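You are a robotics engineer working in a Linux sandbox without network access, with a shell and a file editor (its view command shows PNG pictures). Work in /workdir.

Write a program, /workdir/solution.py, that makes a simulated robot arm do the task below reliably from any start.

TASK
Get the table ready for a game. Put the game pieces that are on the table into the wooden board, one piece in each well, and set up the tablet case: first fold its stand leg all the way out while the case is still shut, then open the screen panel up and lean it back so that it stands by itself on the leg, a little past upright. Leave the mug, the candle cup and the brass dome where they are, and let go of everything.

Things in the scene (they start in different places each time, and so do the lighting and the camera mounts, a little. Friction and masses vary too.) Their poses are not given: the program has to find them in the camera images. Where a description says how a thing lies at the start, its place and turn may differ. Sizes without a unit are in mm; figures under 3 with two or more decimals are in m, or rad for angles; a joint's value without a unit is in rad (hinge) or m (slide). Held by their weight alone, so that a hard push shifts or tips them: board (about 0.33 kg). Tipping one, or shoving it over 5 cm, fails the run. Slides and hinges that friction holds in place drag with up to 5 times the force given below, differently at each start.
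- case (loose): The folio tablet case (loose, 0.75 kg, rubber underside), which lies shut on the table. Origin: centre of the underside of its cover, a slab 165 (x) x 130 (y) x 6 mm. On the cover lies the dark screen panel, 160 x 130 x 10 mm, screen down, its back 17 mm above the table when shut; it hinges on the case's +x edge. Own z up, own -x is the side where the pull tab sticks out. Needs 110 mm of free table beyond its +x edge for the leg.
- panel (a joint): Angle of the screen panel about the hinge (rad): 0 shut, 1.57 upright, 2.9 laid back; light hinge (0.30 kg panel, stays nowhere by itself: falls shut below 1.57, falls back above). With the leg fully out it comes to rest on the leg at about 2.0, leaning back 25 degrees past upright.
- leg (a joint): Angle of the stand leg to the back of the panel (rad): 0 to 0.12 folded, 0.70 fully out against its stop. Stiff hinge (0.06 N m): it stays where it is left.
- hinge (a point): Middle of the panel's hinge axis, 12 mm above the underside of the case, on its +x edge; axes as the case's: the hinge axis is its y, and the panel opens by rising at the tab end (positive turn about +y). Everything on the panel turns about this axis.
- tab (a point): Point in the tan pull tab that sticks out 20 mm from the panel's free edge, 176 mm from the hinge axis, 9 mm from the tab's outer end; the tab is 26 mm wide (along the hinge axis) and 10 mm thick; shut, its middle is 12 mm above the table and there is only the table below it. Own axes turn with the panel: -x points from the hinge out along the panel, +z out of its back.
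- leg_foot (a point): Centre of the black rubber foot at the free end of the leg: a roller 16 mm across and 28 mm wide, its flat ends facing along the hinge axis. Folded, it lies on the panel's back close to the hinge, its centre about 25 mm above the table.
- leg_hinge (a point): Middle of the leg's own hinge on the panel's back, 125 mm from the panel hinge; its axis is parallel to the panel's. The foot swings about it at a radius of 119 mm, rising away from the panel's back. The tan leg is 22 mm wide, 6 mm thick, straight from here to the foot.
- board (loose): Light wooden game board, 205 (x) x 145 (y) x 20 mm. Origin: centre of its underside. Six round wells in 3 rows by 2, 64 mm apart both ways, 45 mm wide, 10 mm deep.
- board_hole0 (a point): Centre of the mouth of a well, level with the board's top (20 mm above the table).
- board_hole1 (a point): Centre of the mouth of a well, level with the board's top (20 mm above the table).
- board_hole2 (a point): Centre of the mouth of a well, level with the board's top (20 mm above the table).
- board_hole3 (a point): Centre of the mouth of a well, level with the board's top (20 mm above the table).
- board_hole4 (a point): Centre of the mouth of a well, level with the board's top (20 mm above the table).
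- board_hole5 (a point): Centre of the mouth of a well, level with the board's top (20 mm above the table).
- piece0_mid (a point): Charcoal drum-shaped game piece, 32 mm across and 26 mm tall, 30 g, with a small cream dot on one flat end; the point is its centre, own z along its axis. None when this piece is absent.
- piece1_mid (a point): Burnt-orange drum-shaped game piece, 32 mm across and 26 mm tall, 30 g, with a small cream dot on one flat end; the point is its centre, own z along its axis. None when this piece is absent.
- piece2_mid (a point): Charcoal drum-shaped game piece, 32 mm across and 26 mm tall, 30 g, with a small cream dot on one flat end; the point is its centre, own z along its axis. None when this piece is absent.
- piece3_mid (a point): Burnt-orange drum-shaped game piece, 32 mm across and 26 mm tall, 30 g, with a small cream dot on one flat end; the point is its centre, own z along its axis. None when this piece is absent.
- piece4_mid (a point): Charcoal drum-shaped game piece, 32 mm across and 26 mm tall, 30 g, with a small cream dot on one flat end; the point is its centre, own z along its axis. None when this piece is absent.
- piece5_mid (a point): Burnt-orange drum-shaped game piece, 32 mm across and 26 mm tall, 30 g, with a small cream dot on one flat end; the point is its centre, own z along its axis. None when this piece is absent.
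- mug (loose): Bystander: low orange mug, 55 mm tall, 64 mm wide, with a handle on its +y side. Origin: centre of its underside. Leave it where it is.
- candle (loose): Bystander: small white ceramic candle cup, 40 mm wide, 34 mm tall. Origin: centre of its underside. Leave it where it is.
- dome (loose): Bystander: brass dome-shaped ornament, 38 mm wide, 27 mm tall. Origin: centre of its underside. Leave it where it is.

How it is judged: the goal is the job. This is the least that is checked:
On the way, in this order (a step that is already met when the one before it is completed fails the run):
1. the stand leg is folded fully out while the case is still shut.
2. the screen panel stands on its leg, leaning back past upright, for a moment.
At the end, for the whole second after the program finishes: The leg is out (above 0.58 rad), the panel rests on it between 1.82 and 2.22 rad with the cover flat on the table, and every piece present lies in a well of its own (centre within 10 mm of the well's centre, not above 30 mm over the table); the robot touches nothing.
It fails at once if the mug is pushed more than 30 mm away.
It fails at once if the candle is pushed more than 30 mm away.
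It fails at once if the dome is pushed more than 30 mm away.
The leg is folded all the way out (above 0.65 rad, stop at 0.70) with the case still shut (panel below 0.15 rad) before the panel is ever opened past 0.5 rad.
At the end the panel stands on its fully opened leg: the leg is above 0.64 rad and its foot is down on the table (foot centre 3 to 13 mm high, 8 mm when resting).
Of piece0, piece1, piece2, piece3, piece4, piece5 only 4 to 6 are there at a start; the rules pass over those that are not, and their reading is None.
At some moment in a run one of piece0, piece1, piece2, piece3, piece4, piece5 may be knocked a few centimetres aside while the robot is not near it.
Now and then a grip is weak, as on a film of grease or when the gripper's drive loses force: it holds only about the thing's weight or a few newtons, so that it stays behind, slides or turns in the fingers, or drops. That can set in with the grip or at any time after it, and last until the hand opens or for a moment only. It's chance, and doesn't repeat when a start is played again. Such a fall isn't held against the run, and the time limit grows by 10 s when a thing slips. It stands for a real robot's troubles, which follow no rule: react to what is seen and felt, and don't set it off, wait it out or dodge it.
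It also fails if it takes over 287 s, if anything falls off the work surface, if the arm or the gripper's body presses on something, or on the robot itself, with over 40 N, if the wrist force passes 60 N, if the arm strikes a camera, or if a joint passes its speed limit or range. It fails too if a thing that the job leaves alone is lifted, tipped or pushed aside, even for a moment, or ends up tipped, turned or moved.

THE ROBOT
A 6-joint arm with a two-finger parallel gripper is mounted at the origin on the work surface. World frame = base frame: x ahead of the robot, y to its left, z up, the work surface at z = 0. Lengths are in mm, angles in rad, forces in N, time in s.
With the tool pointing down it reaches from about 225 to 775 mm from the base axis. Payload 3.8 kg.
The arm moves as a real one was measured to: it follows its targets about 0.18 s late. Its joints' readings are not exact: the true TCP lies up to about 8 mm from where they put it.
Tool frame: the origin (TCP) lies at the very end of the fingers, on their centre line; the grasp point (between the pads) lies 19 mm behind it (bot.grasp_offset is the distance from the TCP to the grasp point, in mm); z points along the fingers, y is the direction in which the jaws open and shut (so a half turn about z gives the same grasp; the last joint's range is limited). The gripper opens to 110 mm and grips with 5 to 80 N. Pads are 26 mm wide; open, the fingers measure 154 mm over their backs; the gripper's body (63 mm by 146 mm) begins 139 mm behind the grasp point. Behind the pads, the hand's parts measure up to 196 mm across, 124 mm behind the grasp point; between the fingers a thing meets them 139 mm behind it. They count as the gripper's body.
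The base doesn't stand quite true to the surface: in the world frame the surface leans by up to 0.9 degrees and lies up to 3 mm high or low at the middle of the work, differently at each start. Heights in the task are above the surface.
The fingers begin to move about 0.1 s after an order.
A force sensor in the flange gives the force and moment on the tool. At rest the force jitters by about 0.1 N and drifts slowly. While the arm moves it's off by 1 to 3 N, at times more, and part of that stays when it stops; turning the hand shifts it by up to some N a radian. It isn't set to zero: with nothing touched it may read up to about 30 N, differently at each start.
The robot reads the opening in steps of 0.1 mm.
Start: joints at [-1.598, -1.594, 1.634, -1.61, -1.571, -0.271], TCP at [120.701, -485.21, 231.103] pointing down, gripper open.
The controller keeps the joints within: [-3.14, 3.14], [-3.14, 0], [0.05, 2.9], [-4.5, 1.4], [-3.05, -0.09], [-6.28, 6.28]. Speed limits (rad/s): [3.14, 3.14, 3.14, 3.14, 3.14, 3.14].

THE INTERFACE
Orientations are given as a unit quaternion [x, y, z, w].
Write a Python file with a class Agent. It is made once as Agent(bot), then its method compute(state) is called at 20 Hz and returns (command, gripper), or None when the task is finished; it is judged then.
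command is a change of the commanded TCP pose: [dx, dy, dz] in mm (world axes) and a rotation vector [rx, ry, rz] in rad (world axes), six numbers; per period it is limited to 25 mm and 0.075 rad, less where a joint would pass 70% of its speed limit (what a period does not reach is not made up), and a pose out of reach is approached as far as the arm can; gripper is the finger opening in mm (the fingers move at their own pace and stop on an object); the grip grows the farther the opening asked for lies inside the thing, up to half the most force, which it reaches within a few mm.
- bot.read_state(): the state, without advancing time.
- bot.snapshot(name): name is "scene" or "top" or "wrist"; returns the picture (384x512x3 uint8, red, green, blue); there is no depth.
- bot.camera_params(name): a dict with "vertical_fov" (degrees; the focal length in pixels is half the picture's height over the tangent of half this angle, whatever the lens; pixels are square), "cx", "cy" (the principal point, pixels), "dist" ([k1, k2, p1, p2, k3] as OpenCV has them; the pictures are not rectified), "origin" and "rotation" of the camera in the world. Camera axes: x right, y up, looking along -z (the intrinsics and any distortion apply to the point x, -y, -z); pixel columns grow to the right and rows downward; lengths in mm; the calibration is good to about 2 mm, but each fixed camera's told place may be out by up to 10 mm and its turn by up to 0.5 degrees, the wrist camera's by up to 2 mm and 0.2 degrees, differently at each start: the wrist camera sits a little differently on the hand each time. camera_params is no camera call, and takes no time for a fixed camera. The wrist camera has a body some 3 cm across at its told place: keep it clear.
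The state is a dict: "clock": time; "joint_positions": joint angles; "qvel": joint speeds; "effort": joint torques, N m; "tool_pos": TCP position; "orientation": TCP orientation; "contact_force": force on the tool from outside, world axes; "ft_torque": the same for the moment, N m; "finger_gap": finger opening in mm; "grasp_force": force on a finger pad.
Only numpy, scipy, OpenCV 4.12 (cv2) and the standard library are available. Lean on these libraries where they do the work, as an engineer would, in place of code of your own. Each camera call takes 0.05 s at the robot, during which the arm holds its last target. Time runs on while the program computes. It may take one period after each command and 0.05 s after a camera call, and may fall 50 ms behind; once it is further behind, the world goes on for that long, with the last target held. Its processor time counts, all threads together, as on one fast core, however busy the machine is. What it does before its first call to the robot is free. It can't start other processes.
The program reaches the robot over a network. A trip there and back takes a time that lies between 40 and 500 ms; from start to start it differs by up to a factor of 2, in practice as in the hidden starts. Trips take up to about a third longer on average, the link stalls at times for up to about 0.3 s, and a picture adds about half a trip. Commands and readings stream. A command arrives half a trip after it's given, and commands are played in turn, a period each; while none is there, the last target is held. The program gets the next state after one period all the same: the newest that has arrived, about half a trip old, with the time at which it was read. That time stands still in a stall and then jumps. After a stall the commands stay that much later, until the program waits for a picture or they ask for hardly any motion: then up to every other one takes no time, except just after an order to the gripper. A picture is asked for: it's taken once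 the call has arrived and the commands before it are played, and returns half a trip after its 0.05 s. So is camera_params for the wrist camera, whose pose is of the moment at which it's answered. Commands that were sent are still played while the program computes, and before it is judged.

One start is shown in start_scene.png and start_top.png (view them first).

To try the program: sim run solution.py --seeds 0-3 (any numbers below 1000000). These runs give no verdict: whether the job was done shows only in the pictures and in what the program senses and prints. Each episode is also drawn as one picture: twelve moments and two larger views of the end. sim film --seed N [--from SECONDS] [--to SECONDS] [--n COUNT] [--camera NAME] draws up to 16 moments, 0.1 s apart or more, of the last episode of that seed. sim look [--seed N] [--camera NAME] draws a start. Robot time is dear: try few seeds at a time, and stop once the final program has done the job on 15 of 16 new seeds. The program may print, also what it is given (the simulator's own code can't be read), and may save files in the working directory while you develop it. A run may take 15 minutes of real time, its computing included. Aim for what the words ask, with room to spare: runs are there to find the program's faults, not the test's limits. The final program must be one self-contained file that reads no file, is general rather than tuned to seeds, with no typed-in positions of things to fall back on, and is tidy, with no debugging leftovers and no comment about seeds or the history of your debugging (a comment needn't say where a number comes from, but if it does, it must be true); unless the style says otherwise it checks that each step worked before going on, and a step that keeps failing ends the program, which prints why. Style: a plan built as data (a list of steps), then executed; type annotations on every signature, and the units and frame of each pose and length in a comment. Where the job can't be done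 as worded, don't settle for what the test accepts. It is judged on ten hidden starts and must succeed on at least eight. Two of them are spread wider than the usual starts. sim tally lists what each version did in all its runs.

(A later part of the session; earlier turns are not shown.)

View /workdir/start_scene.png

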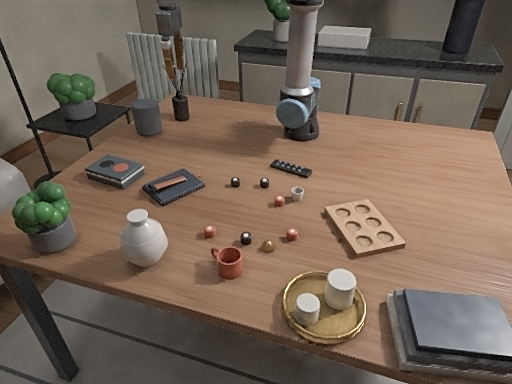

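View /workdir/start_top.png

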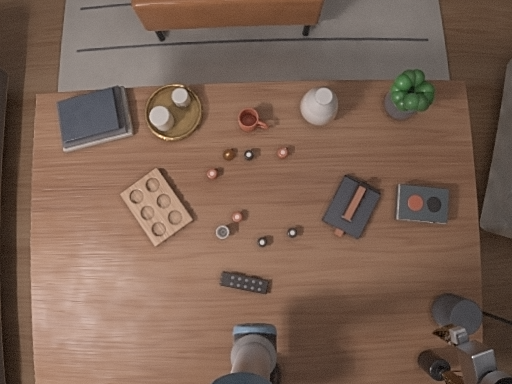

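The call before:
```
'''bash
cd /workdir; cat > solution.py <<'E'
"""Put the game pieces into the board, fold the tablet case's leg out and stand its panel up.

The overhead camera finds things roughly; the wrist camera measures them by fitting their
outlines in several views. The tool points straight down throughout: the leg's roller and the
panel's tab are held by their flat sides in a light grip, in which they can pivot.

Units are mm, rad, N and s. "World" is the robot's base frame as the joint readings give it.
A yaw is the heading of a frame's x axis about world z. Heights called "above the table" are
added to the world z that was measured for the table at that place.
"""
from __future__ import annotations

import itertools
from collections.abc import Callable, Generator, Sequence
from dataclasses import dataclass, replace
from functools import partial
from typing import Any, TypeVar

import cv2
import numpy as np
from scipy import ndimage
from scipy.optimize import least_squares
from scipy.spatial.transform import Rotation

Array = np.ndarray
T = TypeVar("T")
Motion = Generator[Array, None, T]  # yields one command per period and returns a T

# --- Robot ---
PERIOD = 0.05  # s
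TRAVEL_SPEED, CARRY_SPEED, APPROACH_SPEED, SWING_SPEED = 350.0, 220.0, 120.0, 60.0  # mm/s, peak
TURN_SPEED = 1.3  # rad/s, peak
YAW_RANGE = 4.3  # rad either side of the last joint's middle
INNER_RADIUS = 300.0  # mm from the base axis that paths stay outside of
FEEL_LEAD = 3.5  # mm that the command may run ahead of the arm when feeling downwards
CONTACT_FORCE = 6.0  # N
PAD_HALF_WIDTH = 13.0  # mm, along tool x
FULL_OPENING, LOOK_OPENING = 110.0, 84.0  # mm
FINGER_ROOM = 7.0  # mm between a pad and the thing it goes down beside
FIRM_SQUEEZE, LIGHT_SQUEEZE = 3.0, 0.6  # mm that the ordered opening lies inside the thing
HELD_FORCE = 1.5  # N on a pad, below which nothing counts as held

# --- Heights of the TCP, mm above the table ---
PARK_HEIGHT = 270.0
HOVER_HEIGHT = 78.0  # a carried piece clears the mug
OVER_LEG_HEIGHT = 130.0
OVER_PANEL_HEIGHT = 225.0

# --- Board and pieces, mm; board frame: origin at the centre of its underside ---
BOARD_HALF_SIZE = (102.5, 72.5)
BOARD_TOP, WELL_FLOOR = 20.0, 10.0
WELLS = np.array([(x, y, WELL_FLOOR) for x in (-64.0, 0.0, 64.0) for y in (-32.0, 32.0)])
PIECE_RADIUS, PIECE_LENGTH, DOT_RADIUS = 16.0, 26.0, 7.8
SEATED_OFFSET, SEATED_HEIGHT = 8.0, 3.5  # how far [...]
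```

View /workdir/m0.png

View /workdir/m1.png

```text
[4, 4, 4, 5, 6, 4, 4, 6, 4, 4, 5, 4, 5, 4, 6, 6, 5, 5, 4, 4, 5, 4, 6, 6, 4, 4, 5, 5, 5, 5, 6, 6, 4, 6, 6, 5, 5, 8, 5, 5, 5, 6, 4, 4, 5, 6, 6, 6, 5, 4, 5, 6, 6, 6, 6, 6, 5, 5, 6, 5, 4, 5, 4, 4, 7, 7, 4, 6, 6, 5, 4, 4, 6, 4, 5, 6, 5, 4, 6, 4, 5, 6, 6, 5, 5, 5, 5, 5, 5, 6, 7, 6, 6, 6, 6, 5, 4, 5, 6, 7] 0.4271340900000098 1.3087060619999988
```

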